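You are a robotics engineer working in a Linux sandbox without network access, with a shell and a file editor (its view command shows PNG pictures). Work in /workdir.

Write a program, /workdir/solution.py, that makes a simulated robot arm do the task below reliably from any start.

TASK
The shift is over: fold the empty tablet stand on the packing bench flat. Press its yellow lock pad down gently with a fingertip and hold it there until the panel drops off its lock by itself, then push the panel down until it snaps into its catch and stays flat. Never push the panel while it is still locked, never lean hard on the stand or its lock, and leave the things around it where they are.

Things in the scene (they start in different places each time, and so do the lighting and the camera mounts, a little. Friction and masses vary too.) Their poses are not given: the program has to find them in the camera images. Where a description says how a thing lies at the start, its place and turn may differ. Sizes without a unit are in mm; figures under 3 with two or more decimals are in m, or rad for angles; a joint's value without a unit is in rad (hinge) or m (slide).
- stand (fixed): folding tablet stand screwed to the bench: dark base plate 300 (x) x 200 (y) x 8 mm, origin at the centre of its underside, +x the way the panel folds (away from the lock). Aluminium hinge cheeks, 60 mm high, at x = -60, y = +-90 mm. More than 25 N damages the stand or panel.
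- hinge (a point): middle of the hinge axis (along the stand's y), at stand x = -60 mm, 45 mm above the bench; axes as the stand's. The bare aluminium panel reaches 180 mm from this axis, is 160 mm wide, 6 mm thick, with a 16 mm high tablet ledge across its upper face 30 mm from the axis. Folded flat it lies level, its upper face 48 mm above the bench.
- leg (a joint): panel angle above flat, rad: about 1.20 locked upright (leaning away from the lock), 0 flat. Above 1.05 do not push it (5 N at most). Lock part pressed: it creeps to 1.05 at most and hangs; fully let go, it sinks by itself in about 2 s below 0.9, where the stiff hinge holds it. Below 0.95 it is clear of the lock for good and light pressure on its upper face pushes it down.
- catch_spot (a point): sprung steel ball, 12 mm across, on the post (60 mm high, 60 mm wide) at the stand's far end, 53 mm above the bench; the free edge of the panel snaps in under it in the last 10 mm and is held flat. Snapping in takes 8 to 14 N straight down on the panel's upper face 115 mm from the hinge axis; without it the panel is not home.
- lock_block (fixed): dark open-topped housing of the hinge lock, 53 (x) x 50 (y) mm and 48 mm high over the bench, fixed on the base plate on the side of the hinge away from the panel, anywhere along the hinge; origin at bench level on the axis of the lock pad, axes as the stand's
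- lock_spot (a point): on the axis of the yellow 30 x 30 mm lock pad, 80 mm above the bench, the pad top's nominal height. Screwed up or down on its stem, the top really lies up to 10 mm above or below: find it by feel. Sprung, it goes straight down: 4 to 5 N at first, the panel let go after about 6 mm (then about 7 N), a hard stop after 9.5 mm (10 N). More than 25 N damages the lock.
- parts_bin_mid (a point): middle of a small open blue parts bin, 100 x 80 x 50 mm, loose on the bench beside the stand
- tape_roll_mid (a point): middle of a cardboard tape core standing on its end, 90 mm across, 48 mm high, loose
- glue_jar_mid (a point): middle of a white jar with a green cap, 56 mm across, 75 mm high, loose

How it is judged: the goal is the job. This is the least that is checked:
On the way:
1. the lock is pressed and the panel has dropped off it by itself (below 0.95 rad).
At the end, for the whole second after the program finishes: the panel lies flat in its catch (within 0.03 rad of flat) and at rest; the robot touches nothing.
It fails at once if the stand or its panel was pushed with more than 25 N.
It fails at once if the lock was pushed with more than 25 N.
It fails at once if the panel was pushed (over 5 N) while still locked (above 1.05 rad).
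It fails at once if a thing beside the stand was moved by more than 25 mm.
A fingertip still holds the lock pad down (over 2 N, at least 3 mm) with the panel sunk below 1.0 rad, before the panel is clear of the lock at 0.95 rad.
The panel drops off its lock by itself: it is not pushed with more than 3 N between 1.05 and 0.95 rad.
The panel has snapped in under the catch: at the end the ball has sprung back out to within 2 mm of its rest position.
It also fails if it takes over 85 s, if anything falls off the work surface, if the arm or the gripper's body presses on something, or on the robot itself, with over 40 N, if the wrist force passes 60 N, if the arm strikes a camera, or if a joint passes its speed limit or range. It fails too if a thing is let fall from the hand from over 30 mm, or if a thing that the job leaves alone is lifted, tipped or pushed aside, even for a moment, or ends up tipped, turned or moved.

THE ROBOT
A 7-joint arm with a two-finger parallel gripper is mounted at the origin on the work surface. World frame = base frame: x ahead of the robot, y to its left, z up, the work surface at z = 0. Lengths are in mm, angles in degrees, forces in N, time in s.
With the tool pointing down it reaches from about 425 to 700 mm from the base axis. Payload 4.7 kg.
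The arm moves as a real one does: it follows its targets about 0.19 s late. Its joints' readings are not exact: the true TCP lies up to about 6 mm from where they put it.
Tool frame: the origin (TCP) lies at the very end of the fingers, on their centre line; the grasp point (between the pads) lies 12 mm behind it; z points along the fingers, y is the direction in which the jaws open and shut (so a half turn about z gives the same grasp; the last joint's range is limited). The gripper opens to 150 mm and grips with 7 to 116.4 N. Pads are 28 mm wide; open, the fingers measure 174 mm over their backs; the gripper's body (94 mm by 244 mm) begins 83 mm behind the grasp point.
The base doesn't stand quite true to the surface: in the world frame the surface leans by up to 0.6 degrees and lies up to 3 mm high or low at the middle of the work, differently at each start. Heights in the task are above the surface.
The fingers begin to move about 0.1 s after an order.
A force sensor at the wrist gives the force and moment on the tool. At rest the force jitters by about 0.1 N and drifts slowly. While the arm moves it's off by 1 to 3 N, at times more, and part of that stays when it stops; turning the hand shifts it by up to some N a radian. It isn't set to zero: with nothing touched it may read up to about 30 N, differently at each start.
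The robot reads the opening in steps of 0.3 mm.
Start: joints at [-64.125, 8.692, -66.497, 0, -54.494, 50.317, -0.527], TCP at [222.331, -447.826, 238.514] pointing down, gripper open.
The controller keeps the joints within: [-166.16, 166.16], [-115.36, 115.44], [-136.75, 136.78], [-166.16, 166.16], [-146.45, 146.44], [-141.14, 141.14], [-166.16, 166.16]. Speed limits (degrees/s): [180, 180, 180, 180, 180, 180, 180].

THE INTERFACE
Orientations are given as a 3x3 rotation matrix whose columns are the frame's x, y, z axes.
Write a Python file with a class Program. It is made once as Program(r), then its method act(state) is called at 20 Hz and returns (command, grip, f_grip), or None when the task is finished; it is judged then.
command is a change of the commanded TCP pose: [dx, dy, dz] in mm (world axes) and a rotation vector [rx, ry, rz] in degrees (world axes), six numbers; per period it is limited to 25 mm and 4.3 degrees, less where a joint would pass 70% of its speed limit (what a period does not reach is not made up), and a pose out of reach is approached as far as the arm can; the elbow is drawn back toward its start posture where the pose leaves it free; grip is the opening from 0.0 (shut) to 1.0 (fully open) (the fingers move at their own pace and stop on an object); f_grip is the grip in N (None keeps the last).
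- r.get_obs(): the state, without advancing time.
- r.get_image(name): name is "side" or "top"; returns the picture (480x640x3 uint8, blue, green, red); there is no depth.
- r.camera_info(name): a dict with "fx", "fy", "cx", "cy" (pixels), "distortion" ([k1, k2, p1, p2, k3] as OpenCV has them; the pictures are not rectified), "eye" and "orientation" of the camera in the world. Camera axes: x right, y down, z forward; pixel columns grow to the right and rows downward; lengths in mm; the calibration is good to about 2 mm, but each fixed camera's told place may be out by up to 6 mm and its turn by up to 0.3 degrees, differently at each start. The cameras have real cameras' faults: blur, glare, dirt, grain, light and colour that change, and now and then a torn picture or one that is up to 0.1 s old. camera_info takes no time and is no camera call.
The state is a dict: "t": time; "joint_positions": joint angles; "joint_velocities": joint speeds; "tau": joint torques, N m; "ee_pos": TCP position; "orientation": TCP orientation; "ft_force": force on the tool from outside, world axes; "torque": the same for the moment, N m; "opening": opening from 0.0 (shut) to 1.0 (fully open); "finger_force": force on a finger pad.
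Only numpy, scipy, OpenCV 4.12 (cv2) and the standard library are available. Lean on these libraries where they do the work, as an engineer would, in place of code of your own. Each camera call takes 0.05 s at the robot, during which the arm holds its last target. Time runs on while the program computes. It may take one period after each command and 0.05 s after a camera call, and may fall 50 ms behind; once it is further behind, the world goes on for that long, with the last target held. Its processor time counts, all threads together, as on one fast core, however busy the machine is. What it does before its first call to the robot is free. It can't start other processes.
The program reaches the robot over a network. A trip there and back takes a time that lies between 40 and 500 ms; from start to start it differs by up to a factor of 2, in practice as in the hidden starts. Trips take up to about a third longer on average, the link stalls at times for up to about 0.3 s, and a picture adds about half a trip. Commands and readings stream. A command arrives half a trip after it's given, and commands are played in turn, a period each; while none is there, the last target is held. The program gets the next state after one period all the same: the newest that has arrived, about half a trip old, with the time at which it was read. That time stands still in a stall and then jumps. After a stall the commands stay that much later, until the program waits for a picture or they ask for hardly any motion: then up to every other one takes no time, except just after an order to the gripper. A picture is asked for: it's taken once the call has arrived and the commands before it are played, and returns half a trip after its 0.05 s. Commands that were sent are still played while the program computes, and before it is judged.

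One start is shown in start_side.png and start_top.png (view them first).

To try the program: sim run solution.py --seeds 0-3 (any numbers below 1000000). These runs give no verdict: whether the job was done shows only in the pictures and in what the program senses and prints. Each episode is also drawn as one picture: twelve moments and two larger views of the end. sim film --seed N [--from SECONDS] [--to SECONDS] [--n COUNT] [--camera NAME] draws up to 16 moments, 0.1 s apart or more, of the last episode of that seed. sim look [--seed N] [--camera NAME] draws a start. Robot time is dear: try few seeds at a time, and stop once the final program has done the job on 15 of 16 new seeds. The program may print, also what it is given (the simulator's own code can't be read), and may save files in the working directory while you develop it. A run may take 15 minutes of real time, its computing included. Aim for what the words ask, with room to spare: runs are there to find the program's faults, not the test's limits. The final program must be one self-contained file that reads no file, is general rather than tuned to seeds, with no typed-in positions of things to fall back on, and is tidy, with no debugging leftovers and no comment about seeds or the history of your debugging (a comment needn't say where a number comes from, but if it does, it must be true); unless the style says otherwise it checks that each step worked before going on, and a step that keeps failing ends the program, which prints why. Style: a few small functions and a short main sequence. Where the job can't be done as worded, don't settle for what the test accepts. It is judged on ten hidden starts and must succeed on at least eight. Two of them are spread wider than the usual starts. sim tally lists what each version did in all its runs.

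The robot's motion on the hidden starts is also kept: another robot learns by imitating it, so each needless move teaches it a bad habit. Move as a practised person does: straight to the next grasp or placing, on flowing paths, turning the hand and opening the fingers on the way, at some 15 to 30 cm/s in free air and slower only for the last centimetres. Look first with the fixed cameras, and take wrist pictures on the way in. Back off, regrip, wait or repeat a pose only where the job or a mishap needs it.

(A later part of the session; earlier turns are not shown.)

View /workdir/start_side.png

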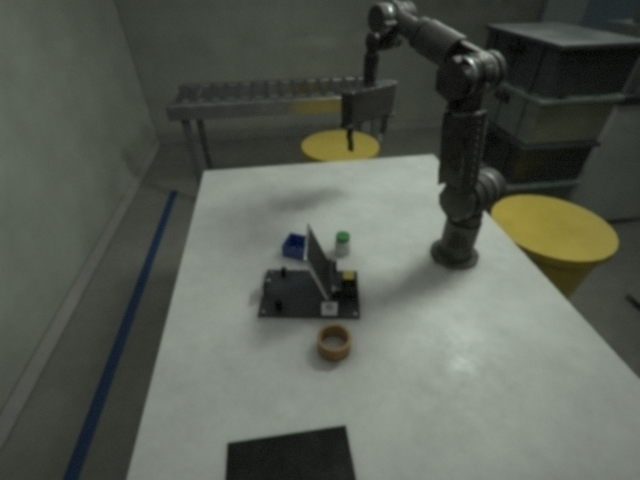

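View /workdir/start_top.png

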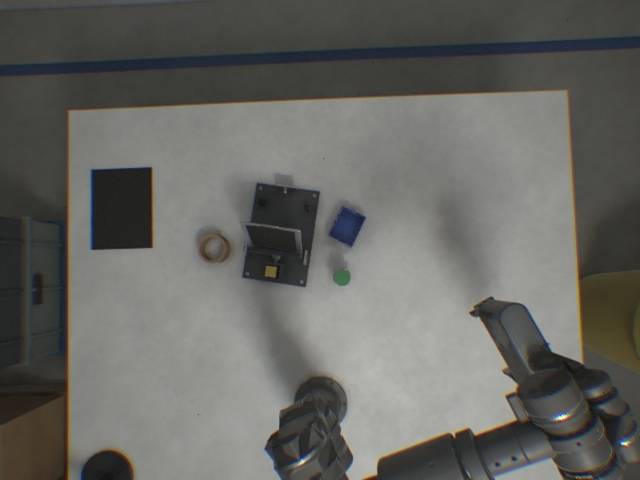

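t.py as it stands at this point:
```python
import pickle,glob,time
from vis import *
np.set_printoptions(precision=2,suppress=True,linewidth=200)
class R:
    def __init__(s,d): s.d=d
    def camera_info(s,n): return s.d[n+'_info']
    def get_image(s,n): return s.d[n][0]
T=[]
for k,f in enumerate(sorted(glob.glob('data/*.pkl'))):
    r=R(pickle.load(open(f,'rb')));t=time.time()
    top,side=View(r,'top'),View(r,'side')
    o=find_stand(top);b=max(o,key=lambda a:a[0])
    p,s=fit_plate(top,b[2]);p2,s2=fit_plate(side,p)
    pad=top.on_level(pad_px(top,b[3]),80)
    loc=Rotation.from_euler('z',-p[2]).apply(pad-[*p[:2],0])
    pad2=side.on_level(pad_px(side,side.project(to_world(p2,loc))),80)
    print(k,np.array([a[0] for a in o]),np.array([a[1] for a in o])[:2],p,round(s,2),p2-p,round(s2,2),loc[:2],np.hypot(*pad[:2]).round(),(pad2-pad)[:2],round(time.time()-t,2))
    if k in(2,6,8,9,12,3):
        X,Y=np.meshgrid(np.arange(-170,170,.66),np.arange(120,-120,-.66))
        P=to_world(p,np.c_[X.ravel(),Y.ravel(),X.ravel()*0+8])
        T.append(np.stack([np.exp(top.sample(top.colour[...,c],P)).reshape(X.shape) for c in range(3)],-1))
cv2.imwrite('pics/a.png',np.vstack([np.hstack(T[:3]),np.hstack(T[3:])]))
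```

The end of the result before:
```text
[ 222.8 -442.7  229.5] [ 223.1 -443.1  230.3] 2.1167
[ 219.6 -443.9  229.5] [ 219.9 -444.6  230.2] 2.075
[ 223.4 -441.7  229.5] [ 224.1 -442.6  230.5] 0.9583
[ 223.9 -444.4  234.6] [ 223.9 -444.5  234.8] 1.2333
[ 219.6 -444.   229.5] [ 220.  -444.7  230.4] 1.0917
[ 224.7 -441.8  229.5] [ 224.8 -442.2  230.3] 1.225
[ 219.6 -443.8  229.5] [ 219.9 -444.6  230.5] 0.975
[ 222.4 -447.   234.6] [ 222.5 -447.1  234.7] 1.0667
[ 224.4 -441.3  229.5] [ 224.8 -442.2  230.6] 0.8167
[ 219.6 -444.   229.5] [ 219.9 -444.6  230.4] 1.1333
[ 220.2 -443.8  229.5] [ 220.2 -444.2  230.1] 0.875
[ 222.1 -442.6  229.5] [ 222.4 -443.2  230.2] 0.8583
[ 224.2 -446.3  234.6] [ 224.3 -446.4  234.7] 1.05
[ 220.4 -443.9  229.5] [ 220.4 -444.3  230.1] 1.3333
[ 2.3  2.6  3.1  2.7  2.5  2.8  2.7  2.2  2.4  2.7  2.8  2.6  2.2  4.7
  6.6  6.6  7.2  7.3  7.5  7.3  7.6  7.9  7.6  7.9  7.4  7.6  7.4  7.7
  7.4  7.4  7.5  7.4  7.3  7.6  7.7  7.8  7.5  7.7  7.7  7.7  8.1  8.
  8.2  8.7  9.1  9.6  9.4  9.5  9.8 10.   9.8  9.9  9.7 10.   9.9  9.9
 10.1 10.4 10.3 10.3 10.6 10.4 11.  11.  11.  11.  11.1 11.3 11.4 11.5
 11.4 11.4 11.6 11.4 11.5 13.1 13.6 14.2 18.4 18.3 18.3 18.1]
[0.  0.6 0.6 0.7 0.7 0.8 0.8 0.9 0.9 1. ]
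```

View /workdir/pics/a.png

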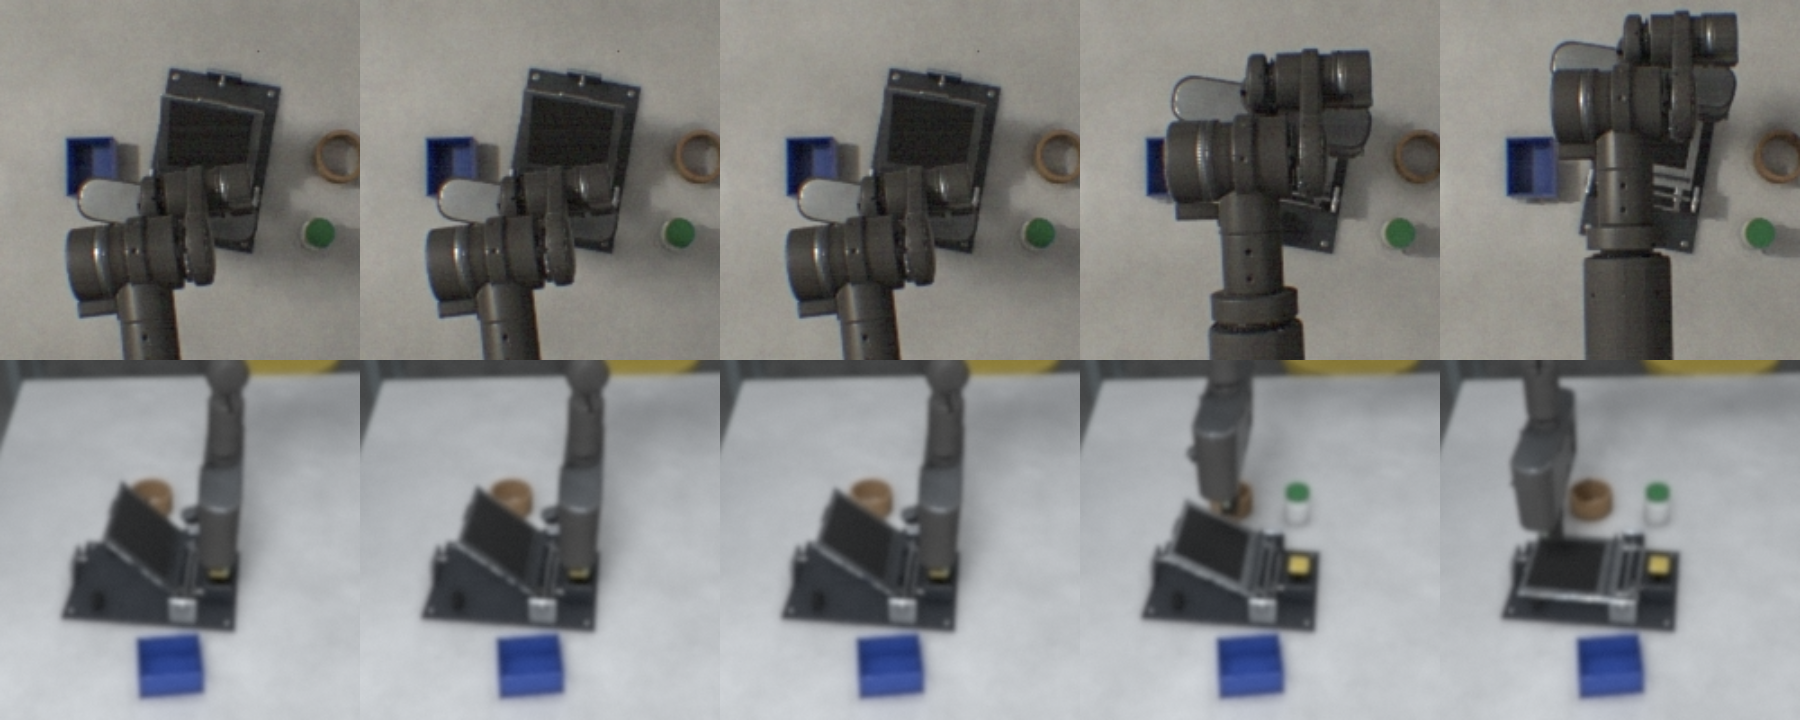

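```bash
cd /workdir; sim film --seed 2 --from 9.5 --to 11.5 --n 2 --camera side; python3 - <<'E'
import pickle,numpy as np
np.set_printoptions(precision=1,suppress=True)
L,I,p=pickle.load(open('logs/x.pkl','rb'))
for i in (30,270,345,620):print(L[i][1]['ee_pos'],L[i][1]['joint_positions'],L[i][1]['orientation'][:,2]*57.3)
E
ls pics
```

```text
picture: /workdir/pics/part_0_2.png
[ 341.8 -211.7  253.2] [-32.6  -6.9 -79.2   0.1 -60.6  46.5   6.2] [  0.6  -0.2 -57.3]
[480.5  70.6  74.9] [  8.3   7.7 -89.6  -0.6 -48.8  32.8  17.4] [  1.1  -0.4 -57.3]
[591.1  32.6 173.4] [  3.1  22.  -60.2  -0.6 -47.4  49.3  12.1] [  1.1  -0.5 -57.3]
[654.2  23.2  48.9] [  1.9  35.  -59.4  -0.5 -40.9  43.6  11. ] [  1.1  -0.4 -57.3]
a.png
film_15_2.png
look_1.png
part_0_2.png
side.png
top.png
```

View /workdir/pics/part_0_2.png

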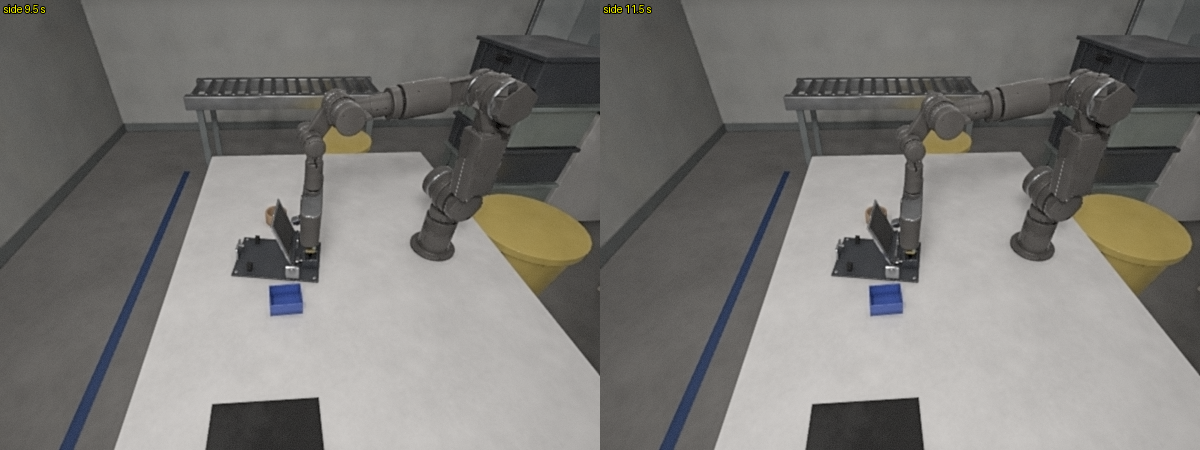

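```bash
cd /workdir; cat > solution.py <<'E'
"""Fold the tablet stand: hold its lock pad until the panel drops, then push the panel into its catch.

Lengths are in mm, angles in rad, forces in N. A stand pose is (x, y, yaw) on the bench.
"""
import cv2
import numpy as np
from scipy.interpolate import BPoly
from scipy.ndimage import map_coordinates, maximum_filter
from scipy.optimize import minimize

PERIOD = 0.05
START_TARGET = (222.331, -447.826, 238.514)  # the controller's TCP target at the start
GRIP_FORCE = 20.0
TRAVEL_SPEED, FOLD_SPEED, ACCELERATION = 250.0, 110.0, 500.0
FINGER_HALF_WIDTH = 14.0

# The stand, in its own frame.
PLATE_HALF_X, PLATE_HALF_Y, PLATE_MID_Z = 150.0, 100.0, 4.0
HINGE_X, HINGE_Z = -60.0, 45.0
PANEL_LENGTH, PANEL_HALF_WIDTH, PANEL_HALF_THICKNESS = 180.0, 80.0, 3.0
PAD_X, PAD_Z = -116.0, 80.0

PAD_CLEAR_Z, PAD_LOWEST_Z = 102.0, 58.0  # the pad's top is felt between these heights
PAD_DEPTH = 7.5                          # past the release, short of the hard stop
DROPPED_ANGLE = 0.91
PUSH_RADIUS = 145.0                      # from the hinge to the fingers' leading edge
CATCH_CLEAR_Z, CATCH_LOWEST_Z = 72.0, 44.0  # the catch is felt between these heights


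class StepFailed(Exception):
    pass


# ---------------------------------------------------------------- seeing

def to_world(pose, points):
    """Stand-frame points in the world; poses and points broadcast against each other."""
    x, y, yaw = np.moveaxis(np.asarray(pose, float), -1, 0)
    px, py, pz = np.moveaxis(np.asarray(points, float), -1, 0)
    c, s = np.cos(yaw), np.sin(yaw)
    return np.stack(np.broadcast_arrays(x + c * px - s * py, y + s * px + c * py, pz), -1)


def on_panel(angle, radius, y=0.0, lift=0.0):
    """Stand-frame point `radius` from the hinge and `lift` above the panel's middle plane."""
    c, s = np.cos(angle), np.sin(angle)
    x, z = HINGE_X + radius * c - lift * s, HINGE_Z + radius * s + lift * c
    return np.stack(np.broadcast_arrays(x, y, z), -1)


class View:
    """A fresh, rectified picture from one camera."""

    def __init__(self, r, name):
        info = r.camera_info(name)
        K = np.array([[info["fx"], 0, info["cx"]], [0, info["fy"], info["cy"]], [0, 0, 1]])
        self.eye = np.asarray(info["eye"], float)
        self.projection = K @ np.asarray(info["orientation"]).T
        image = cv2.undistort(r.get_image(name), K, np.asarray(info["distortion"], float))
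        self.image = cv2.GaussianBlur(image.astype(np.float32), (0, 0), 0.7)
        self.log_grey = np.log(self.image.mean(axis=2) + 10)

    def brightness(self, pose, points):
        """Log brightness where stand-frame points appear."""
        u, v, w = np.moveaxis((to_world(pose, points) - self.eye) @ self.projection.T, -1, 0)
        return map_coordinates(self.log_grey, [v / w, u / w], order=1, mode="nearest")

    def at_height(self, pixel, z):
        ray = np.linalg.solve(self.projection, [*pixel, 1.0])
        return self.eye + ray * (z - self.eye[2]) / ray[2]


def plate_outline(grow):
    s = np.linspace(-0.92, 0.92, 24)
    one = np.ones_like(s)
    half = np.r_[np.c_[s * PLATE_HALF_X, one * (PLATE_HALF_Y + grow)],
                 np.c_[one * (PLATE_HALF_X + grow), s * PLATE_HALF_Y]]
    return np.insert(np.r_[half, -half], 2, PLATE_MID_Z, axis=1)


def plate_score(view, pose, band):
    """How much darker it is just inside the base plate's outline than just outside (-1 to 1)."""
    step = view.brightness(pose, plate_outline(band)) - view.brightness(pose, plate_outline(-band))
    return np.tanh(step / 0.6).mean(axis=-1)


def fit_plate(view, pose):
    """The best-fitting stand pose near `pose`, and its score."""
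    for band in (8.0, 4.0):
        simplex = pose + np.vstack([np.zeros(3), np.diag([5.0, 5.0, 0.03])])
        fit = minimize(lambda p: -plate_score(view, p, band), pose, method="Nelder-Mead",
                       options={"initial_simplex": simplex, "xatol": 0.1, "fatol": 1e-3})
        pose = fit.x
    return pose, -fit.fun


def yellow_spots(view, count=8):
    """Pixel centres of the strongest pad-sized yellow spots."""
    blue, green, red = cv2.split(view.image)
    yellow = np.minimum(green, red) - blue
    spot = cv2.GaussianBlur(yellow, (0, 0), 3) - cv2.GaussianBlur(yellow, (0, 0), 7)
    rows, columns = np.nonzero(spot == maximum_filter(spot, 15))
    best = np.argsort(-spot[rows, columns])[:count]
    return np.c_[columns[best], rows[best]]


def search_stand(top):
    """Rough stand pose and pad position: the yellow spot with a base plate around it."""
    yaw, pad_y = np.meshgrid(np.radians(np.arange(-180, 180, 4)), np.arange(-66, 67, 11))
    to_centre = np.c_[np.full(yaw.size, -PAD_X), -pad_y.ravel(), np.zeros(yaw.size)]
    found = []
    for pixel in yellow_spots(top):
        pad = top.at_height(pixel, PAD_Z)
        poses = np.c_[np.tile(pad[:2], (yaw.size, 1)), yaw.ravel()]
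        poses[:, :2] = to_world(poses, to_centre)[:, :2]
        scores = plate_score(top, poses[:, None], 10.0)
        found.append((scores.max(), poses[scores.argmax()], pad))
    return max(found, key=lambda f: f[0])[1:]


def panel_angle(view, pose):
    """Panel angle from its bright free edge, or None if that edge does not show."""
    angles = np.arange(0.1, 1.3, 0.01)[:, None]
    across = np.linspace(-0.9, 0.9, 25) * PANEL_HALF_WIDTH
    edge = on_panel(angles, PANEL_LENGTH - 2, across)
    line, behind, ahead = (view.brightness(pose, edge + [dx, 0, 0]) for dx in (0, -9, 9))
    ridge = np.percentile(line - np.maximum(behind, ahead), 40, axis=1)
    return angles[ridge.argmax(), 0] if ridge.max() > 0.04 else None


class Stand:
    """The stand as the fixed cameras find it."""

    def __init__(self, r):
        self.r = r
        for _ in range(4):
            top = View(r, "top")
            rough, pad = search_stand(top)
            self.top_pose, score = fit_plate(top, rough)
            x, y, yaw = self.top_pose
            pad_x, self.pad_y, _ = to_world([0, 0, -yaw], pad - [x, y, 0])
            if score > 0.3 and abs(pad_x - PAD_X) < 7:
                break
        else:
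            raise StepFailed("the stand was not found in the top picture")
        # The cameras' mounting errors are independent, so the side view improves the estimate.
        side_pose, score = fit_plate(View(r, "side"), self.top_pose)
        shift = side_pose - self.top_pose
        agrees = score > 0.25 and np.hypot(*shift[:2]) < 25 and abs(shift[2]) < 0.06
        self.pose = self.top_pose + (0.4 * shift if agrees else 0)

    def over_pad(self, z):
        return to_world(self.pose, [PAD_X, self.pad_y, z])

    def pushing(self, angle):
        """TCP position with the fingers' leading edge on the panel's upper face."""
        edge = on_panel(angle, PUSH_RADIUS, lift=PANEL_HALF_THICKNESS)
        return to_world(self.pose, edge - [FINGER_HALF_WIDTH, 0, 0])

    def panel_angle(self):
        return panel_angle(View(self.r, "top"), self.top_pose)


# ---------------------------------------------------------------- moving

def bezier(*points):
    return BPoly(np.array(points, float)[:, None], [0, 1])(np.linspace(0, 1, 80))


def swing(start, end):
    """Path that swings about the robot's base at the start's height and curves down to `end`."""
    a, b = ([np.hypot(x, y), np.arctan2(y, x), z] for x, y, z in (start, end))
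    radius, bearing, z = bezier(a, [*b[:2], a[2]], b).T
    return np.c_[radius * np.cos(bearing), radius * np.sin(bearing), z]


class Arm:
    """Tool-down motions, as generators of one command per period."""

    def __init__(self, state):
        self.state = state
        self.target = np.array(START_TARGET)
        jaws = np.asarray(state["orientation"])[:, 1]
        self.yaw = np.arctan2(-jaws[0], jaws[1])  # zero with the jaws along the world's y
        self.trace = []

    def sense(self, state):
        self.state = state
        self.t, self.z, self.lift = state["t"], state["ee_pos"][2], state["ft_force"][2]
        self.trace.append((self.z, self.lift))

    def command(self, target, turn=0.0):
        change = np.r_[target - self.target, 0.0, 0.0, np.degrees(turn)]
        self.target, self.yaw = target, self.yaw + turn
        return change

    def follow(self, path, speed, end_speed=10.0, yaw=None):
        """Run along a path at up to `speed` (one value, or one per point), turning to `yaw` on the way."""
        along = np.r_[0, np.cumsum(np.linalg.norm(np.diff(path, axis=0), axis=1))]
        yaws = [self.yaw, self.yaw if yaw is None else yaw]
        s = v = 0.0
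        while s < along[-1]:
            braking = np.sqrt(end_speed ** 2 + ACCELERATION * (along[-1] - s))
            v = min(v + ACCELERATION * PERIOD, np.interp(s, along, speed + 0 * along), braking)
            s += v * PERIOD
            point = np.array([np.interp(s, along, axis) for axis in path.T])
            yield self.command(point, np.interp(s, [0, 0.8 * along[-1]], yaws) - self.yaw)

    def rise(self, z):
        yield from self.follow(np.array([self.target, [*self.target[:2], z]]), TRAVEL_SPEED)

    def lead_for(self, force):
        """How far the target must lie below the fingers for the yielding arm to press with `force`."""
        return force * np.hypot(*self.target[:2]) / 2400

    def lower(self, speed, lead, done, failure, clear_z=np.inf, patience=6.0):
        """Go down until done(). The target stays within `lead` of the last reported height (or of
        `clear_z`, down to which the way is free), which bounds the force however late readings are."""
        deadline = self.t + patience
        while not done():
            if self.t > deadline:
                raise StepFailed(failure)
            room = self.target[2] - (min(self.z, clear_z) - lead)
            yield self.command(self.target - [0, 0, np.clip(room, 0, speed * PERIOD)])

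    def touch(self, speed, lead, force, clear_z, lowest_z, failure):
        """Go down until the force steps up by `force`; returns that height and the sensor's zero."""
        def zero():
            just_above = [lift for z, lift in self.trace[-60:] if z > self.z + 1.5]
            return np.median(just_above[-8:] or [self.lift])

        def touching():
            if self.z < lowest_z:
                raise StepFailed(failure)
            return self.z < clear_z and self.lift - zero() > force

        yield from self.lower(speed, lead, touching, failure, clear_z)
        return self.z, zero()


# ---------------------------------------------------------------- the job

def watch_drop(arm, stand, seconds):
    """Hold still until the panel is seen clear of its lock; returns its angle, or None."""
    deadline = arm.t + seconds
    while arm.t < deadline:
        angle = stand.panel_angle()
        if angle is not None and angle < DROPPED_ANGLE:
            return angle
        yield arm.command(arm.target)
    return None


def release_lock(arm, stand):
    """From just above the pad: press it and hold it until the panel has dropped; returns the panel's angle."""
    top, zero = yield from arm.touch(18, 8.5, 2.5, PAD_CLEAR_Z, PAD_LOWEST_Z, "the lock pad was not felt")
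    for depth in (PAD_DEPTH, PAD_DEPTH + 4):
        def pressed():
            return arm.lift - zero > 11.5 or (top - arm.z > depth and arm.lift - zero > 5.5)

        yield from arm.lower(12, arm.lead_for(15), pressed, "the lock pad did not go down")
        angle = yield from watch_drop(arm, stand, 4.0)
        if angle is not None:
            return angle
    raise StepFailed("the panel was not seen to drop off its lock")


def fold_panel(arm, stand, angle):
    """Arch from the pad over to the panel and take it down, round its hinge, to just above the catch."""
    last = np.arcsin((CATCH_CLEAR_Z - HINGE_Z - PANEL_HALF_THICKNESS) / PUSH_RADIUS)
    arc = stand.pushing(np.linspace(max(angle + 0.05, 0.5), last, 60))
    heading = (arc[1] - arc[0]) / np.linalg.norm(arc[1] - arc[0])
    arch = bezier(arm.target, arm.target + [0, 0, 90], arc[0] - 55 * heading, arc[0])[:-1]
    speed = np.r_[np.linspace(TRAVEL_SPEED, FOLD_SPEED, len(arch)), np.full(len(arc), FOLD_SPEED)]
    yield from arm.follow(np.r_[arch, arc], speed)


def snap_panel(arm):
    """From just above the catch: feel the panel meet the ball, pass it, and land on its stop."""
    lead = arm.lead_for(18)
    ball, zero = yield from arm.touch(12, lead, 3.0, CATCH_CLEAR_Z, CATCH_LOWEST_Z, "the catch was not felt")
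    felt = []

    def passed():
        felt.append(arm.lift - zero)
        return ball - arm.z > 3 and felt[-1] < max(felt) / 2

    def landed():
        felt.append(arm.lift - zero)
        return felt[-1] > min(felt) + 3

    yield from arm.lower(12, lead, passed, "the panel did not pass the catch's ball")
    felt.clear()
    yield from arm.lower(8, arm.lead_for(10), landed, "the panel did not reach its stop")
    if ball - arm.z < 7:
        raise StepFailed("the panel stopped short of flat")


def with_retry(arm, clear_z, step):
    """Run a step; if it fails, lift the fingers clear and try once more."""
    try:
        return (yield from step())
    except StepFailed as failure:
        print(f"Trying again: {failure}.")
    yield from arm.rise(clear_z + 10)
    while arm.z < clear_z + 5:
        yield arm.command(arm.target)
    return (yield from step())


def fold_stand(r, arm):
    try:
        stand = Stand(r)
        yield from arm.follow(swing(arm.target, stand.over_pad(PAD_CLEAR_Z)), TRAVEL_SPEED, 18, stand.pose[2])
        angle = yield from with_retry(arm, PAD_CLEAR_Z, lambda: release_lock(arm, stand))
        yield from fold_panel(arm, stand, angle)
        yield from with_retry(arm, CATCH_CLEAR_Z, lambda: snap_panel(arm))
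        print("Done: the panel is flat in its catch.")
    except StepFailed as failure:
        print(f"Stopped: {failure}.")
    yield from arm.rise(max(arm.target[2], PAD_CLEAR_Z + 10))


class Program:
    def __init__(self, r):
        self.arm = Arm(r.get_obs())
        self.job = fold_stand(r, self.arm)

    def act(self, state):
        self.arm.sense(state)
        command = next(self.job, None)
        return None if command is None else (command, 0.0, GRIP_FORCE)
E
cat > wrap.txt <<'E'

import pickle,time,sys
_P=Program
class _R:
    def __init__(s,r): s.r=r; s.imgs=[]; s.t=0
    def get_obs(s): return s.r.get_obs()
    def camera_info(s,n): return s.r.camera_info(n)
    def get_image(s,n):
        im=s.r.get_image(n); s.imgs.append((n,s.t,im,s.r.camera_info(n))); return im
class Program(_P):
    def __init__(s,r):
        s.R=_R(r); super().__init__(s.R); s.log=[]; s.stand=None
    def act(s,st):
        s.R.t=st['t']
        c=super().act(st)
        g=s.job; tag=[]
        if g.gi_frame: s.stand=g.gi_frame.f_locals.get('stand')
        while g is not None and g.gi_frame:
            tag.append(g.__name__)
            if g.__name__=='lower': tag.append(g.gi_frame.f_locals['done'].__name__)
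            g=g.gi_yieldfrom
        s.log.append(('/'.join(t for t in tag[1:] if t not in('with_retry','lower')),st,s.arm.target.copy()))
        if c is None:
            f='/workdir/logs/r%d.pkl'%time.time_ns(); print(f)
            pickle.dump((s.log,s.R.imgs,s.stand and {k:v for k,v in vars(s.stand).items() if k!='r'}),open(f,'wb'))
        return c
E
cat > t.py <<'E'
import pickle,glob,time
from solution import *
import solution
np.set_printoptions(precision=2,suppress=True,linewidth=200)
class R:
    def __init__(s,d): s.d=d
    def camera_info(s,n): return s.d[n+'_info']
    def get_image(s,n): return s.d[n][0]
def ridge(view,pose):
    angles = np.arange(0.1, 1.3, 0.01)[:, None]
    edge = on_panel(angles, PANEL_LENGTH - 2, np.linspace(-0.9, 0.9, 25) * PANEL_HALF_WIDTH)
    line, behind, ahead = (view.brightness(pose, edge + [dx, 0, 0]) for dx in (0, -9, 9))
    r = np.percentile(line - np.maximum(behind, ahead), 40, axis=1);a=angles[:,0]
    return np.array([a[r.argmax()],r.max(),r[abs(a-a[r.argmax()])>.15].max()])
if __name__=='__main__':
  for k,f in enumerate(sorted(glob.glob('data/*.pkl'))):
    r=R(pickle.load(open(f,'rb')));t=time.time()
    s=Stand(r);print(k,s.pose,s.pose-s.top_pose,round(s.pad_y,1),ridge(View(r,'top'),s.top_pose),round(time.time()-t,2))
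    if k==2:
        for d in pickle.load(open('logs/x.pkl','rb'))[1]: print('   ',ridge(View(R(d),'top'),s.top_pose))
E
python3 t.py
```

```text
0 [542.51  63.11   0.29] [-2.92  0.59  0.  ] 37.9 [ 1.2  0.1 -0. ] 0.21
1 [489.98 235.83   0.54] [ 2.14 -3.12  0.  ] -5.7 [ 1.19  0.46 -0.01] 0.18
2 [593.2   38.09  -0.15] [ 1.06  3.16 -0.  ] 19.8 [ 1.2   0.35 -0.02] 0.18
    [ 0.81  0.3  -0.02]
    [ 0.72  0.26 -0.01]
    [ 0.67  0.3  -0.01]
    [ 1.   -0.03 -0.05]
    [ 0.62 -0.02 -0.03]
3 [522.32 174.06   0.35] [-0.11 -0.03  0.  ] -5.7 [ 1.2   0.23 -0.  ] 0.18
4 [559.59 -63.78  -0.37] [2.68 1.07 0.  ] -9.2 [ 1.19  0.65 -0.02] 0.18
5 [574.33 -77.77   0.26] [-0.76  1.41 -0.01] -4.0 [ 1.2   0.38 -0.01] 0.19
6 [560.26 -20.93  -0.19] [ 0.94  1.08 -0.  ] 12.0 [ 1.19  0.88 -0.01] 0.18
7 [564.7   33.55  -0.16] [-0.9  -0.83 -0.  ] -7.9 [ 1.19  0.5  -0.02] 0.19
8 [515.88 -15.58  -0.62] [ 1.48  0.98 -0.  ] 31.2 [1.19 0.52 0.  ] 0.17
9 [ 538.2  -155.05   -0.33] [-0.51  5.58  0.01] 33.2 [ 1.19  0.53 -0.02] 0.18
10 [ 556.12 -125.03   -0.24] [0.79 3.26 0.01] -30.0 [ 1.19  0.74 -0.01] 0.19
11 [580.03 -61.67  -0.17] [5.7  0.07 0.  ] 34.8 [ 1.21  0.36 -0.02] 0.17
12 [542.28  54.    -0.08] [1.42 1.98 0.  ] -19.7 [ 1.2   0.45 -0.01] 0.18
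13 [555.43  -8.6    0.05] [-3.46 -0.91 -0.  ] 39.2 [ 1.19  0.37 -0.01] 0.18
```

```bash
cd /workdir; cat > an.py <<'E'
import pickle,glob,sys,itertools
from t import *
np.set_printoptions(precision=1,suppress=True,linewidth=220)
class R1:
    def __init__(s,i): s.i=i
    def camera_info(s,n): return s.i[3]
    def get_image(s,n): return s.i[2]
for f in sorted(glob.glob('logs/r*.pkl'))[-int(sys.argv[1]):]:
    L,I,S=pickle.load(open(f,'rb'))
    print('==',f[-10:],'pose',S['pose'][:2],round(S['pose'][2],2),'d',(S['pose']-S['top_pose'])[:2],'pad_y %.0f'%S['pad_y'])
    print(' ridge',' '.join('%.2f/%.2f'%tuple(ridge(View(R1(i),'top'),S['top_pose'])[:2]) for i in I if i[0]=='top'))
    z0=None;out=[]
    for tag,g in itertools.groupby(L,lambda l:l[0]):
        g=list(g);F=np.array([l[1]['ft_force'][2] for l in g]);z=np.array([l[1]['ee_pos'][2] for l in g])
        if z0 is None: z0=np.median(F[-20:])
        if 'touching' in tag: z0=np.median(F[-12:-2])
        out.append('%s t%.1f z%.1f c%.1f F%.1f/%.1f'%(tag.split('/')[-1] if 'follow' not in tag else tag.split('/')[0],g[-1][1]['t'],z[-1],g[-1][2][2],F[-1]-z0,F.max()-z0))
        if 'watch' in tag: out[-1]+=' exy%s'%(g[-1][1]['ee_pos']-g[-1][2])[:2]
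        if len(sys.argv)>2 and tag: print(' ',tag,'\n   z',z[-45:],'\n   F',F[-45:]-z0)
    print('  '+' | '.join(out))
E
cat solution.py wrap.txt > dev.py; sim run dev.py --seeds 0-1;  sim run dev.py --seeds 8; python3 an.py 3 v
```

```text
seed 0: ran (14.51 s, 0.14 s of it while the program computed)
  peaks (forces smoothed over 0.04 s; joint_speed as a share of its limit): {'wrist_N': 11.09, 'joint_speed': 0.2}
  printed:
    Done: the panel is flat in its catch.
    /workdir/logs/r1799220421299688734.pkl
seed 1: ran (16.37 s, 0.12 s of it while the program computed)
  peaks (forces smoothed over 0.04 s; joint_speed as a share of its limit): {'wrist_N': 10.81, 'joint_speed': 0.2}
  printed:
    Done: the panel is flat in its catch.
    /workdir/logs/r1799220422963452164.pkl
seed 0 drawn, picture: /workdir/pics/film_17_0.png
seed 1 drawn, picture: /workdir/pics/film_17_1.png
2 run
seed 8: ran (14.85 s, 0.12 s of it while the program computed)
  peaks (forces smoothed over 0.04 s; joint_speed as a share of its limit): {'wrist_N': 8.75, 'joint_speed': 0.2}
  printed:
    Done: the panel is flat in its catch.
    /workdir/logs/r1799220440052724047.pkl
seed 8 drawn, picture: /workdir/pics/film_18_8.png
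1 run
== 688734.pkl pose [542.5  63.1] 0.29 d [-2.9  0.6] pad_y 38
 ridge 1.20/0.10 0.91/0.10
  follow 
   z [240.  240.  239.8 239.5 239.2 238.9 238.6 238.2 237.7 237.2 236.7 236.1 235.5 234.8 234.  233.2 232.3 231.3 230.2 229.1 227.9 226.6 225.1 223.6 221.9 220.1 217.9 216.1 213.9 211.  208.8 205.9 202.7 199.2 195.4 191.2
 186.6 181.7 176.5 170.3 165.6 159.8 152.8 147.7 141.4] 
   F [-0.2 -0.6 -0.6  0.1 -0.  -0.2 -0.1 -0.8 -0.4  0.1 -0.1  0.5  0.5  0.5 -0.1 -1.1 -0.4 -0.1  0.4 -0.3 -0.7 -1.9 -2.   0.2 -0.2 -0.4  0.5  2.   1.  -0.1 -1.   0.5  0.8 -0.4 -0.5  0.9 -0.6 -1.  -0.3 -1.6  0.1  0.1  0.9
  0.3 -0.2]
  release_lock/touch/touching 
   z [135.5 130.1 125.3 120.9 115.9 111.9 109.2 106.5 104.5 102.8 101.4 100.1  99.   97.9  96.9  95.9  95.1  94.3  93.6] 
   F [-0.5 -0.2 -0.   1.1 -0.1 -0.4  0.   0.2 -0.3  0.  -0.  -0.1  0.3 -0.   0.3 -0.   0.2  0.3 -0. ]
  release_lock/pressed 
   z [93.  92.8 91.8 91.2 90.4 89.5 88.7 88.1 87.7 87.5 87.3 87.3 87.2 87.1 87.1 87.  86.8 86.7 86.6 86.5 86.4 86.3 86.2 86.1 86.1 86.  85.9 85.8 85.5] 
   F [3.9 5.5 5.2 5.5 5.2 5.5 6.2 6.7 6.9 6.8 7.1 7.2 7.3 7.1 7.2 7.5 7.6 7.7 7.9 7.6 7.8 7.6 7.9 7.8 7.7 7.8 8.  8.  7.9]
  fold_panel/follow 
   z [ 84.7  84.7  84.7  84.7  84.7  85.3  87.9  91.5  96.6 104.6 114.  123.7 132.7 140.8 148.  154.3 159.6 163.9 167.9 169.9 171.6 172.4 172.5 172.  171.  169.4 167.3 164.8 162.2 159.8 157.4 154.9 151.9 148.7 145.2 140.8
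 137.5 133.3 129.2 125.  120.5 115.7 110.9 105.8 100. ] 
   F [ 8.6  8.7  8.8  8.5  8.8  6.9  4.7 -1.3 -2.2  0.9 -0.5  2.   0.4  0.4  0.6  1.5  1.1  1.1  1.4  1.5  1.7  0.5  0.3  0.6  0.8  1.   1.   0.2  1.3  0.9  0.5  1.1  0.3 -0.2  0.3  0.8  0.8  0.3  1.   1.9  1.7  3.1  2.9
  2.5  1.5]
  snap_panel/touch/touching 
   z [96.3 92.4 89.  86.1 82.7 80.2 77.7 76.  74.6 73.4 72.3 71.3 70.4 69.8 69.1 68.5 68.2 67.9 67.6 67.3 66.8 66.2 65.6 65.  64.4 63.9 63.7] 
   F [-0.4 -0.7 -0.9 -0.2  0.8  0.7 -0.5 -0.8  0.4  0.1 -0.1 -0.1 -0.3  0.5  0.1 -0.2 -0.2 -0.   0.4 -0.   0.3  0.4  0.3  0.  -0.3  0.2  2.3]
  snap_panel/passed 
   z [63.6 63.6 63.4 63.1 62.5 61.9 61.4 60.9 60.5 60.3 60.  59.6] 
   F [4.4 5.5 6.1 6.7 6.3 5.9 5.3 5.3 4.4 4.  4.1 3.6]
  snap_panel/landed 
   z [59.1 58.6 57.9 57.3 56.8 56.3 55.7 55.1 54.6 54.6 54.6 54.6 54.6 54.5 54.1 53.3 52.7 52.5 52.3 52.3 52.3 52.3] 
   F [ 3.3  2.4  1.6  0.9  0.2  0.2 -1.1 -2.  -1.4 -0.9 -0.4 -0.9 -1.2 -0.6 -0.8 -1.7 -1.6 -1.3  0.   0.1  0.1  1. ]
  rise/follow 
   z [52.3 52.2 52.2 52.2 52.2 52.2 52.2 52.2 52.2 52.2 52.2 52.5 55.5 61.9 68.8] 
   F [ 2.1  3.4  4.4  5.6  6.4  7.1  6.8  6.8  7.1  6.7  4.3 -2.3 -3.9 -3.3 -1.5]
  follow t3.9 z141.4 c102.0 F-0.2/2.0 | touching t4.8 z93.6 c85.7 F-0.0/1.1 | pressed t6.3 z85.5 c82.9 F7.9/8.0 | fold_panel t9.2 z100.0 c72.0 F1.5/9.0 | touching t10.5 z63.7 c59.1 F2.3/2.3 | passed t11.1 z59.6 c55.0 F3.6/6.7 | landed t12.2 z52.3 c49.7 F1.0/3.3 | rise t12.9 z68.8 c112.0 F-1.5/7.1 |  t13.0 z77.0 c112.0 F-0.4/-0.4
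== 452164.pkl pose [490.  235.7] 0.54 d [ 2.2 -3.2] pad_y -6
 ridge 1.19/0.46 0.91/0.40
  follow 
   z [238.3 238.  237.5 237.1 236.6 236.1 235.5 234.9 234.2 233.5 232.8 232.  231.1 230.2 229.3 228.2 227.1 226.  224.7 223.4 222.  220.5 218.9 217.2 215.3 213.4 211.3 209.1 206.6 204.  201.2 198.2 195.4 191.2 187.2 182.9
 178.4 173.7 168.7 163.6 158.2 152.7 147.  141.2 135.5] 
   F [-0.3 -1.2 -0.5  0.6  1.   1.9  0.7  0.5 -0.6  0.9  1.4  1.4  2.1  2.   0.4  0.3  0.7  0.1 -0.8  0.   1.2 -1.2 -0.9 -0.4 -0.3  0.6  1.4 -0.1 -0.6 -1.4 -1.4 -0.9  0.5  0.6 -0.6 -0.4 -2.4 -0.5  0.9  0.1  1.1  0.4 -0.
  0.   0.6]
  release_lock/touch/touching 
   z [130.3 125.6 121.1 116.6 112.6 109.2 107.1 104.9 103.4 102.  100.8  99.7  98.6  97.6  96.6  95.7  94.9  94.1  93.3  92.4  91.5  90.6  89.7  88.8  88.1  87.   86.1  85.4  84.3  83.6  82.5  81.6  80.7  79.8  79.1  78.
  77.3  76.2  75.3  74.4  73.5  72.6] 
   F [ 0.9  0.2  1.2  0.5  0.2 -0.2 -0.9  0.2  0.3  0.3  0.3 -0.1  0.4  0.2 -0.1  0.5  0.2 -0.3  0.3  0.1  0.1  0.1  0.2  0.3 -0.  -0.4 -0.1  0.2  0.1  0.2  0.  -0.2  0.3  0.4  0.1 -0.  -0.1  0.5 -0.3 -0.4  0.4 -0.1]
  release_lock/pressed 
   z [71.9 71.7 70.9 70.  69.2 68.3 67.6 67.  66.6 66.4 66.3 66.2 66.2 66.1 66.  65.8 65.6 65.4 65.3 65.2 65.1 65.  64.9 64.8 64.6 64.5] 
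   F [3.4 5.6 4.9 5.7 5.8 5.9 5.5 6.3 6.5 6.8 7.  6.8 7.  7.3 7.2 7.3 7.2 7.5 7.6 7.8 8.  7.9 8.  8.  8.1 8.5]
  fold_panel/follow 
   z [ 63.5  63.5  63.5  63.5  63.5  64.2  67.   71.2  76.7  84.8  93.6 103.9 114.3 123.4 131.7 139.4 145.2 152.1 156.3 161.3 164.7 167.2 168.6 169.5 169.5 168.9 167.3 165.4 163.  160.5 158.1 155.6 152.7 149.6 146.1 142.4
 138.5 134.4 130.1 125.8 121.4 117.  112.3 107.4 102.5] 
   F [ 9.1  9.   9.1  8.9  8.9  6.4  4.  -0.9 -2.6 -0.8 -2.1 -0.4 -0.1  0.2  0.9  0.2  1.7  0.2  0.1  0.5  0.2  0.2  0.3  1.2  1.   0.4  0.7  1.3  0.8  0.2 -0.1 -0.7 -0.1  0.1  0.8  1.3  0.9  1.2  0.3  0.7  1.5  2.   1.5
  1.1  1.1]
  snap_panel/touch/touching 
   z [97.9 93.7 89.7 86.5 83.9 80.9 78.2 76.2 74.8 73.5 72.3 71.3 70.4 69.6 69.  68.5 68.2 67.9 67.6 67.2 66.7 66.1 65.6 64.9 64.4 63.9 63.4 63.  62.5 61.9 61.4 60.8 60.3 59.8 59.3 59.2] 
   F [ 0.4  0.5 -1.  -0.8  0.5  0.3  0.3 -0.1  0.3 -0.   0.   0.3 -0.2  0.2  0.1 -0.3 -0.   0.1 -0.2 -0.2 -0.3  0.   0.1  0.1  0.3 -0.   0.1  0.  -0.  -0.  -0.2  0.3 -0.1  0.1  0.   2.6]
  snap_panel/passed 
   z [59.1 59.1 58.8 58.4 57.8 57.3 56.8 56.5 56.1 55.9 55.5 55. ] 
   F [6.  7.2 7.2 7.2 7.  6.6 6.  5.3 4.9 5.1 4.6 4.1]
  snap_panel/landed 
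   z [54.5 53.9 53.4 52.8 52.3 51.8 51.2 50.5 50.  50.  50.  50.  50.  50.  49.6 48.8 48.2 48.1 48.1 48. ] 
   F [ 3.5  2.8  2.4  1.9  0.8  0.5  0.1 -1.4 -1.1 -0.8 -0.6 -1.3 -1.1 -1.  -0.9 -1.8 -1.6 -0.7  0.4  1. ]
  rise/follow 
   z [48.  48.  48.  48.  48.  47.9 47.9 47.9 47.9 48.  48.  48.4 51.1 57.8 66.2 74.6] 
   F [ 2.1  2.6  3.6  4.4  5.7  6.6  6.6  6.5  6.6  6.4  4.3 -3.4 -4.2 -2.6 -2.1 -1. ]
  follow t4.3 z135.5 c102.0 F0.6/3.1 | touching t6.5 z72.6 c64.7 F-0.1/1.2 | pressed t7.8 z64.5 c61.8 F8.5/8.5 | fold_panel t10.6 z102.5 c72.0 F1.1/9.1 | touching t12.4 z59.2 c54.6 F2.6/2.6 | passed t13.0 z55.0 c50.5 F4.1/7.2 | landed t14.0 z48.0 c45.5 F1.0/3.5 | rise t14.8 z74.6 c112.0 F-1.0/6.6 |  t14.9 z82.2 c112.0 F0.4/0.4
== 724047.pkl pose [564.7  33.6] -0.16 d [-0.9 -0.8] pad_y -8
 ridge 1.19/0.50 0.98/0.40 0.93/0.40 0.89/0.40
  follow 
   z [241.2 241.1 241.  240.8 240.4 240.1 239.7 239.2 238.7 238.2 237.6 236.9 236.2 235.4 234.5 233.6 232.6 231.5 230.4 229.1 227.7 226.2 224.7 223.  221.1 219.1 217.  214.6 212.1 209.3 206.3 203.  199.4 195.4 191.  186.4
 181.5 176.4 170.9 165.2 159.4 153.4 147.2 141.1 135.3] 
   F [ 0.   0.3 -0.3 -0.9  1.1 -0.5  0.1  0.4  0.2 -1.   0.1 -0.9 -0.7 -0.5  0.4 -0.2 -1.1  0.7 -0.4 -0.6 -0.3 -1.  -1.1 -1.5 -0.8 -0.7 -0.1 -0.   0.5 -1.2 -0.   0.5  0.5  0.1  0.  -0.5 -0.9  0.6 -0.8  0.8  0.1 -1.   0.1
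  0.1 -0.2]
  release_lock/touch/touching 
   z [130.1 125.1 119.9 115.3 111.4 108.2 105.8 103.9 102.4 101.   99.8  98.7  97.7  96.7  95.7  94.8  93.8  92.9  92.   91.1  90.2  89.3  88.3  87.4  86.5  85.6  84.7  83.8  82.9  82.   81.1] 
   F [ 0.7  0.6 -1.2 -1.2 -1.5 -1.2 -0.4 -0.2 -0.5 -0.5  0.1 -0.6 -0.2 -0.4 -0.2 -0.2 -0.5  0.  -0.   0.3 -0.6 -0.5  0.   0.   0.   0.  -0.  -0.3 -0.1  0.   0.1]
  release_lock/pressed 
   z [80.3 80.1 79.3 78.3 77.4 76.5 75.9 75.6 75.3 75.2 75.1 74.9 74.7 74.4 74.1 73.9 73.7 73.5 73.3 73.1 72.9] 
   F [2.9 4.5 4.3 5.1 5.  5.3 5.5 5.8 5.8 6.  6.3 6.5 6.7 6.7 6.9 7.1 7.1 7.6 7.5 7.6 7.5]
  release_lock/watch_drop 
   z [72.7 71.6] 
   F [8.1 8.5]
  fold_panel/follow 
   z [ 71.5  71.5  71.5  71.5  71.5  72.2  74.9  78.9  84.5  92.8 102.  112.5 122.3 130.9 138.8 145.8 151.9 157.  161.2 164.7 167.2 168.8 169.6 169.6 168.9 167.6 165.8 163.5 160.9 158.3 155.9 153.3 150.2 146.9 143.2 139.4
 135.4 131.2 127.1 122.8 118.2 113.3 108.4 103.5  98.8] 
   F [ 8.6  8.5  8.5  8.4  8.4  6.9  5.  -1.1 -3.2 -1.7 -1.3 -0.5  0.3  0.1  0.5  1.   1.   0.2 -0.2 -0.1 -0.6  0.5  0.7  0.8  0.2  0.2  0.3 -1.3 -0.8 -0.9 -0.  -0.1  1.2  0.4 -0.9 -0.   0.3  0.3  1.4  0.1  1.4  1.7  2.7
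  1.9  1.7]
  snap_panel/touch/touching 
   z [94.3 90.2 86.8 84.3 81.8 79.1 76.8 75.2 73.8 72.6 71.5 70.5 69.7 69.1 68.5 68.1 67.7 67.2 66.7 66.1 65.5 64.9 64.3 63.7 63.1 62.5 61.9 61.3 60.7 60.1 59.5] 
   F [ 0.4  0.2 -0.7 -0.2  0.5 -0.6 -1.1 -0.1  0.3 -0.4 -0.2  0.7 -0.3 -0.2 -0.1 -0.6 -0.1  0.1  0.4  0.1  0.   0.1  0.1 -0.4 -0.1  0.1 -0.1 -0.  -0.5 -0.1 -0.3]
  snap_panel/passed 
   z [59.1 59.  58.8 58.4 57.8 57.1 56.5 56.  55.5 55.1 54.5] 
   F [3.6 4.9 5.4 5.3 5.2 4.8 4.5 3.5 3.3 3.2 3. ]
  snap_panel/landed 
   z [53.7 52.9 52.1 51.1 50.1 49.6 49.4 49.4 49.4 49.2 49.  48.7 48.4 48.1 48.1] 
   F [ 2.   1.  -0.4 -1.3 -2.3 -2.2 -1.5 -1.6 -1.3 -1.2 -0.8 -1.4 -1.3 -0.5 -0.1]
  rise/follow 
   z [48.1 48.  48.  48.  47.9 47.9 47.9 47.9 47.9 48.  48.4 51.1 57.6 66.1 74.6 82.2] 
   F [ 2.   3.8  5.3  6.   7.1  7.   7.   7.1  6.4  2.9 -3.2 -4.8 -3.8 -2.5 -0.4 -1.2]
  follow t3.7 z135.3 c102.0 F-0.2/1.5 | touching t5.2 z81.1 c74.1 F0.1/0.7 | pressed t6.3 z72.9 c70.1 F7.5/7.6 | watch_drop t6.7 z71.6 c70.1 F8.5/8.5 exy[ 0.1 -0. ] | fold_panel t9.7 z98.8 c72.0 F1.7/8.6 | touching t11.2 z59.5 c54.8 F-0.3/0.7 | passed t11.8 z54.5 c49.7 F3.0/5.4 | landed t12.5 z48.1 c45.5 F-0.1/2.0 | rise t13.3 z82.2 c112.0 F-1.2/7.1 |  t13.4 z88.8 c112.0 F-1.0/-1.0
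```

```bash
cd /workdir; cat > hold.py <<'E'
import pickle,glob,sys
from t import *
T=[]
for f in sorted(glob.glob('logs/r*.pkl'))[-int(sys.argv[1]):]:
    L,I,S=pickle.load(open(f,'rb'));n,t,im,info=I[-1]
    p=info['orientation'].T@(np.r_[S['pose'][:2],80]-info['eye']);u,v=(p[:2]/p[2]*392+[325,247]).astype(int)
    T.append(cv2.resize(im[v-90:v+90,u-90:u+90],None,fx=2,fy=2))
while len(T)%4:T.append(T[0]*0)
cv2.imwrite('pics/a.png',np.vstack([np.hstack(T[i:i+4]) for i in range(0,len(T),4)]))
E
python3 hold.py 3; python3 - <<'E'
from t import *
for k,f in enumerate(sorted(glob.glob('data/*.pkl'))):
    r=R(pickle.load(open(f,'rb')));s=Stand(r);v=View(r,'side');p,_=fit_plate(v,s.top_pose)
    print(k,ridge(v,p))
    if k==2:
        for d in pickle.load(open('logs/x.pkl','rb'))[1]: print('   ',ridge(View(R(d),'side'),p))
E
```

View /workdir/pics/a.png

View /workdir/pics/film_17_1.png

```text
0 [ 1.01  0.   -0.01]
1 [ 0.79 -0.   -0.03]
2 [ 0.84 -0.   -0.01]
    [ 0.4  -0.01 -0.01]
    [ 0.35 -0.01 -0.02]
    [ 1.29 -0.02 -0.03]
    [ 1.07 -0.02 -0.13]
    [ 1.    0.02 -0.04]
3 [ 1.01 -0.   -0.  ]
4 [ 1.05  0.01 -0.01]
5 [ 1.09  0.   -0.  ]
6 [ 1.18  0.04 -0.01]
7 [ 1.19  0.37 -0.01]
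8 [ 0.8  -0.01 -0.01]
9 [ 1.03 -0.   -0.01]
10 [ 0.76 -0.01 -0.01]
11 [ 0.73 -0.01 -0.01]
12 [1.21 0.67 0.  ]
13 [ 1.08  0.03 -0.01]
```

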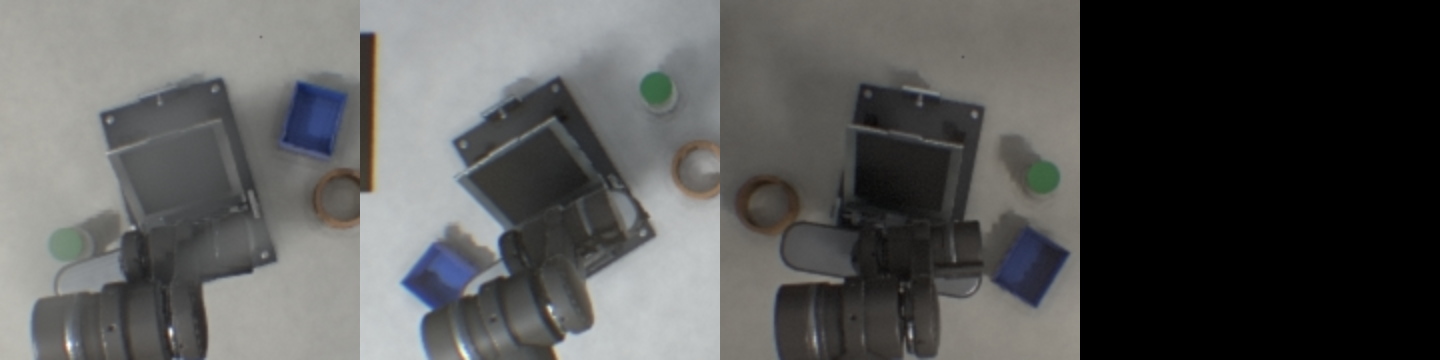

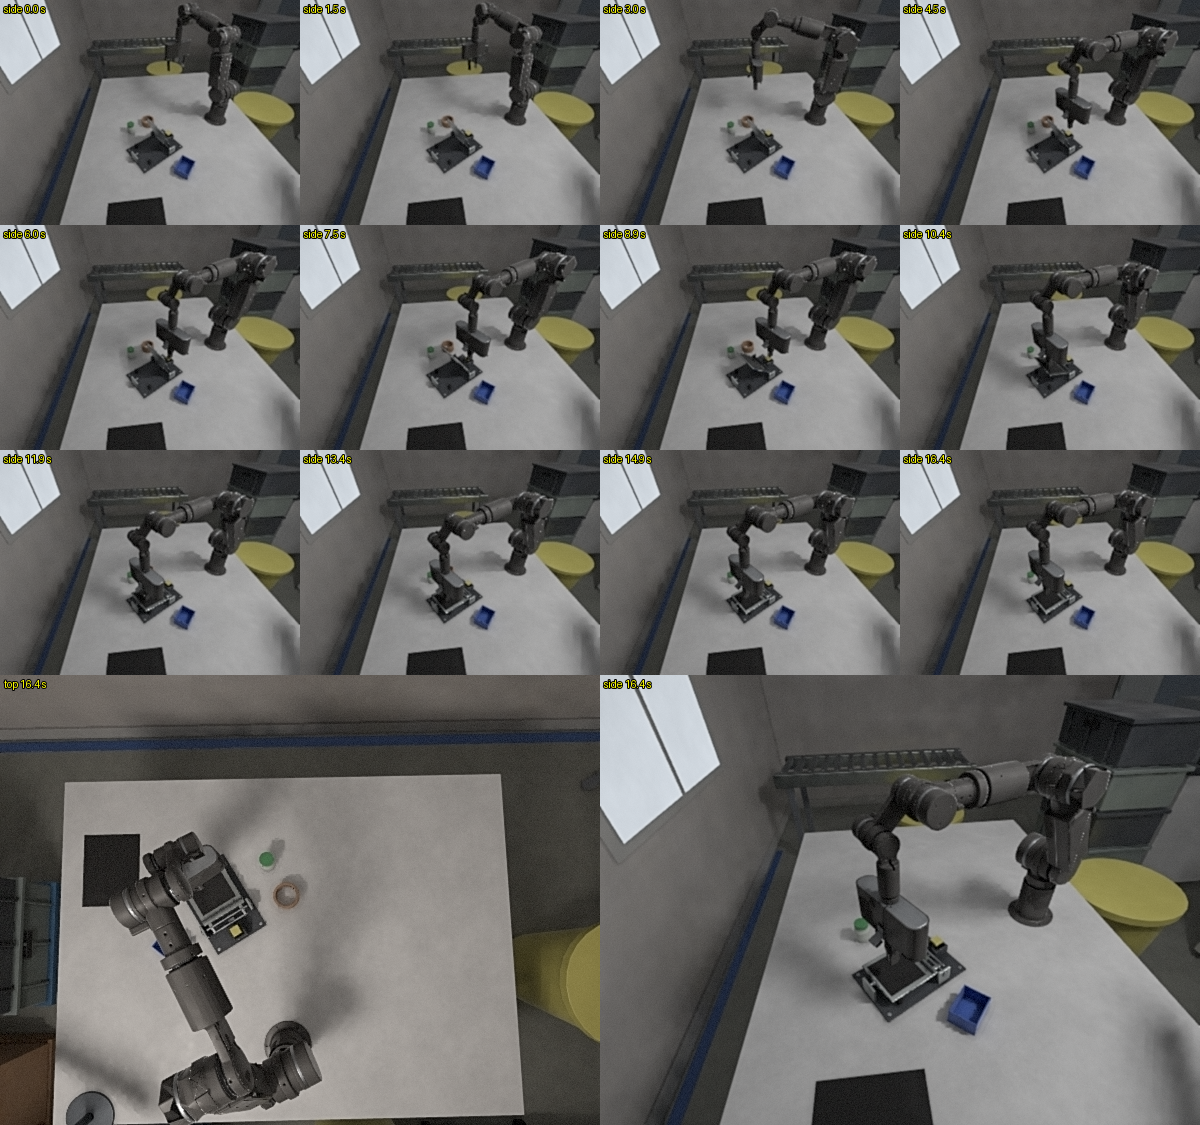

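```bash
cd /workdir; python3 - <<'E'
from t import *
L,I,p=pickle.load(open('logs/x.pkl','rb'))
T=[]
for d,i in((I[1],278),(I[3],352),(I[4],-1)):
    v=View(R(d),'side');tcp=L[i][1]['ee_pos']
    X,Z=np.meshgrid(np.arange(-100,160,.5),np.arange(230,-60,-.5))
    g=np.exp(v.brightness([tcp[0],tcp[1]+5,p[2]],np.stack([X,0*X,Z+tcp[2]],-1)))
    g=cv2.cvtColor(np.clip(g*1.3,0,255).astype('uint8'),cv2.COLOR_GRAY2BGR)
    for x in range(-100,160,20):
        for z in range(-60,230,20): cv2.circle(g,(2*(x+100),2*(230-z)),3 if x==0 or z==0 else 1,(0,0,255),-1)
    T.append(g)
cv2.imwrite('pics/a.png',np.hstack(T))
E
sim film --seed 1 --from 6 --to 7 --n 1 --camera side; sim film --seed 0 --from 4.5 --to 5.5 --n 2 --camera side
```

View /workdir/pics/a.png

```text
picture: /workdir/pics/part_1_1.png
picture: /workdir/pics/part_2_0.png
```

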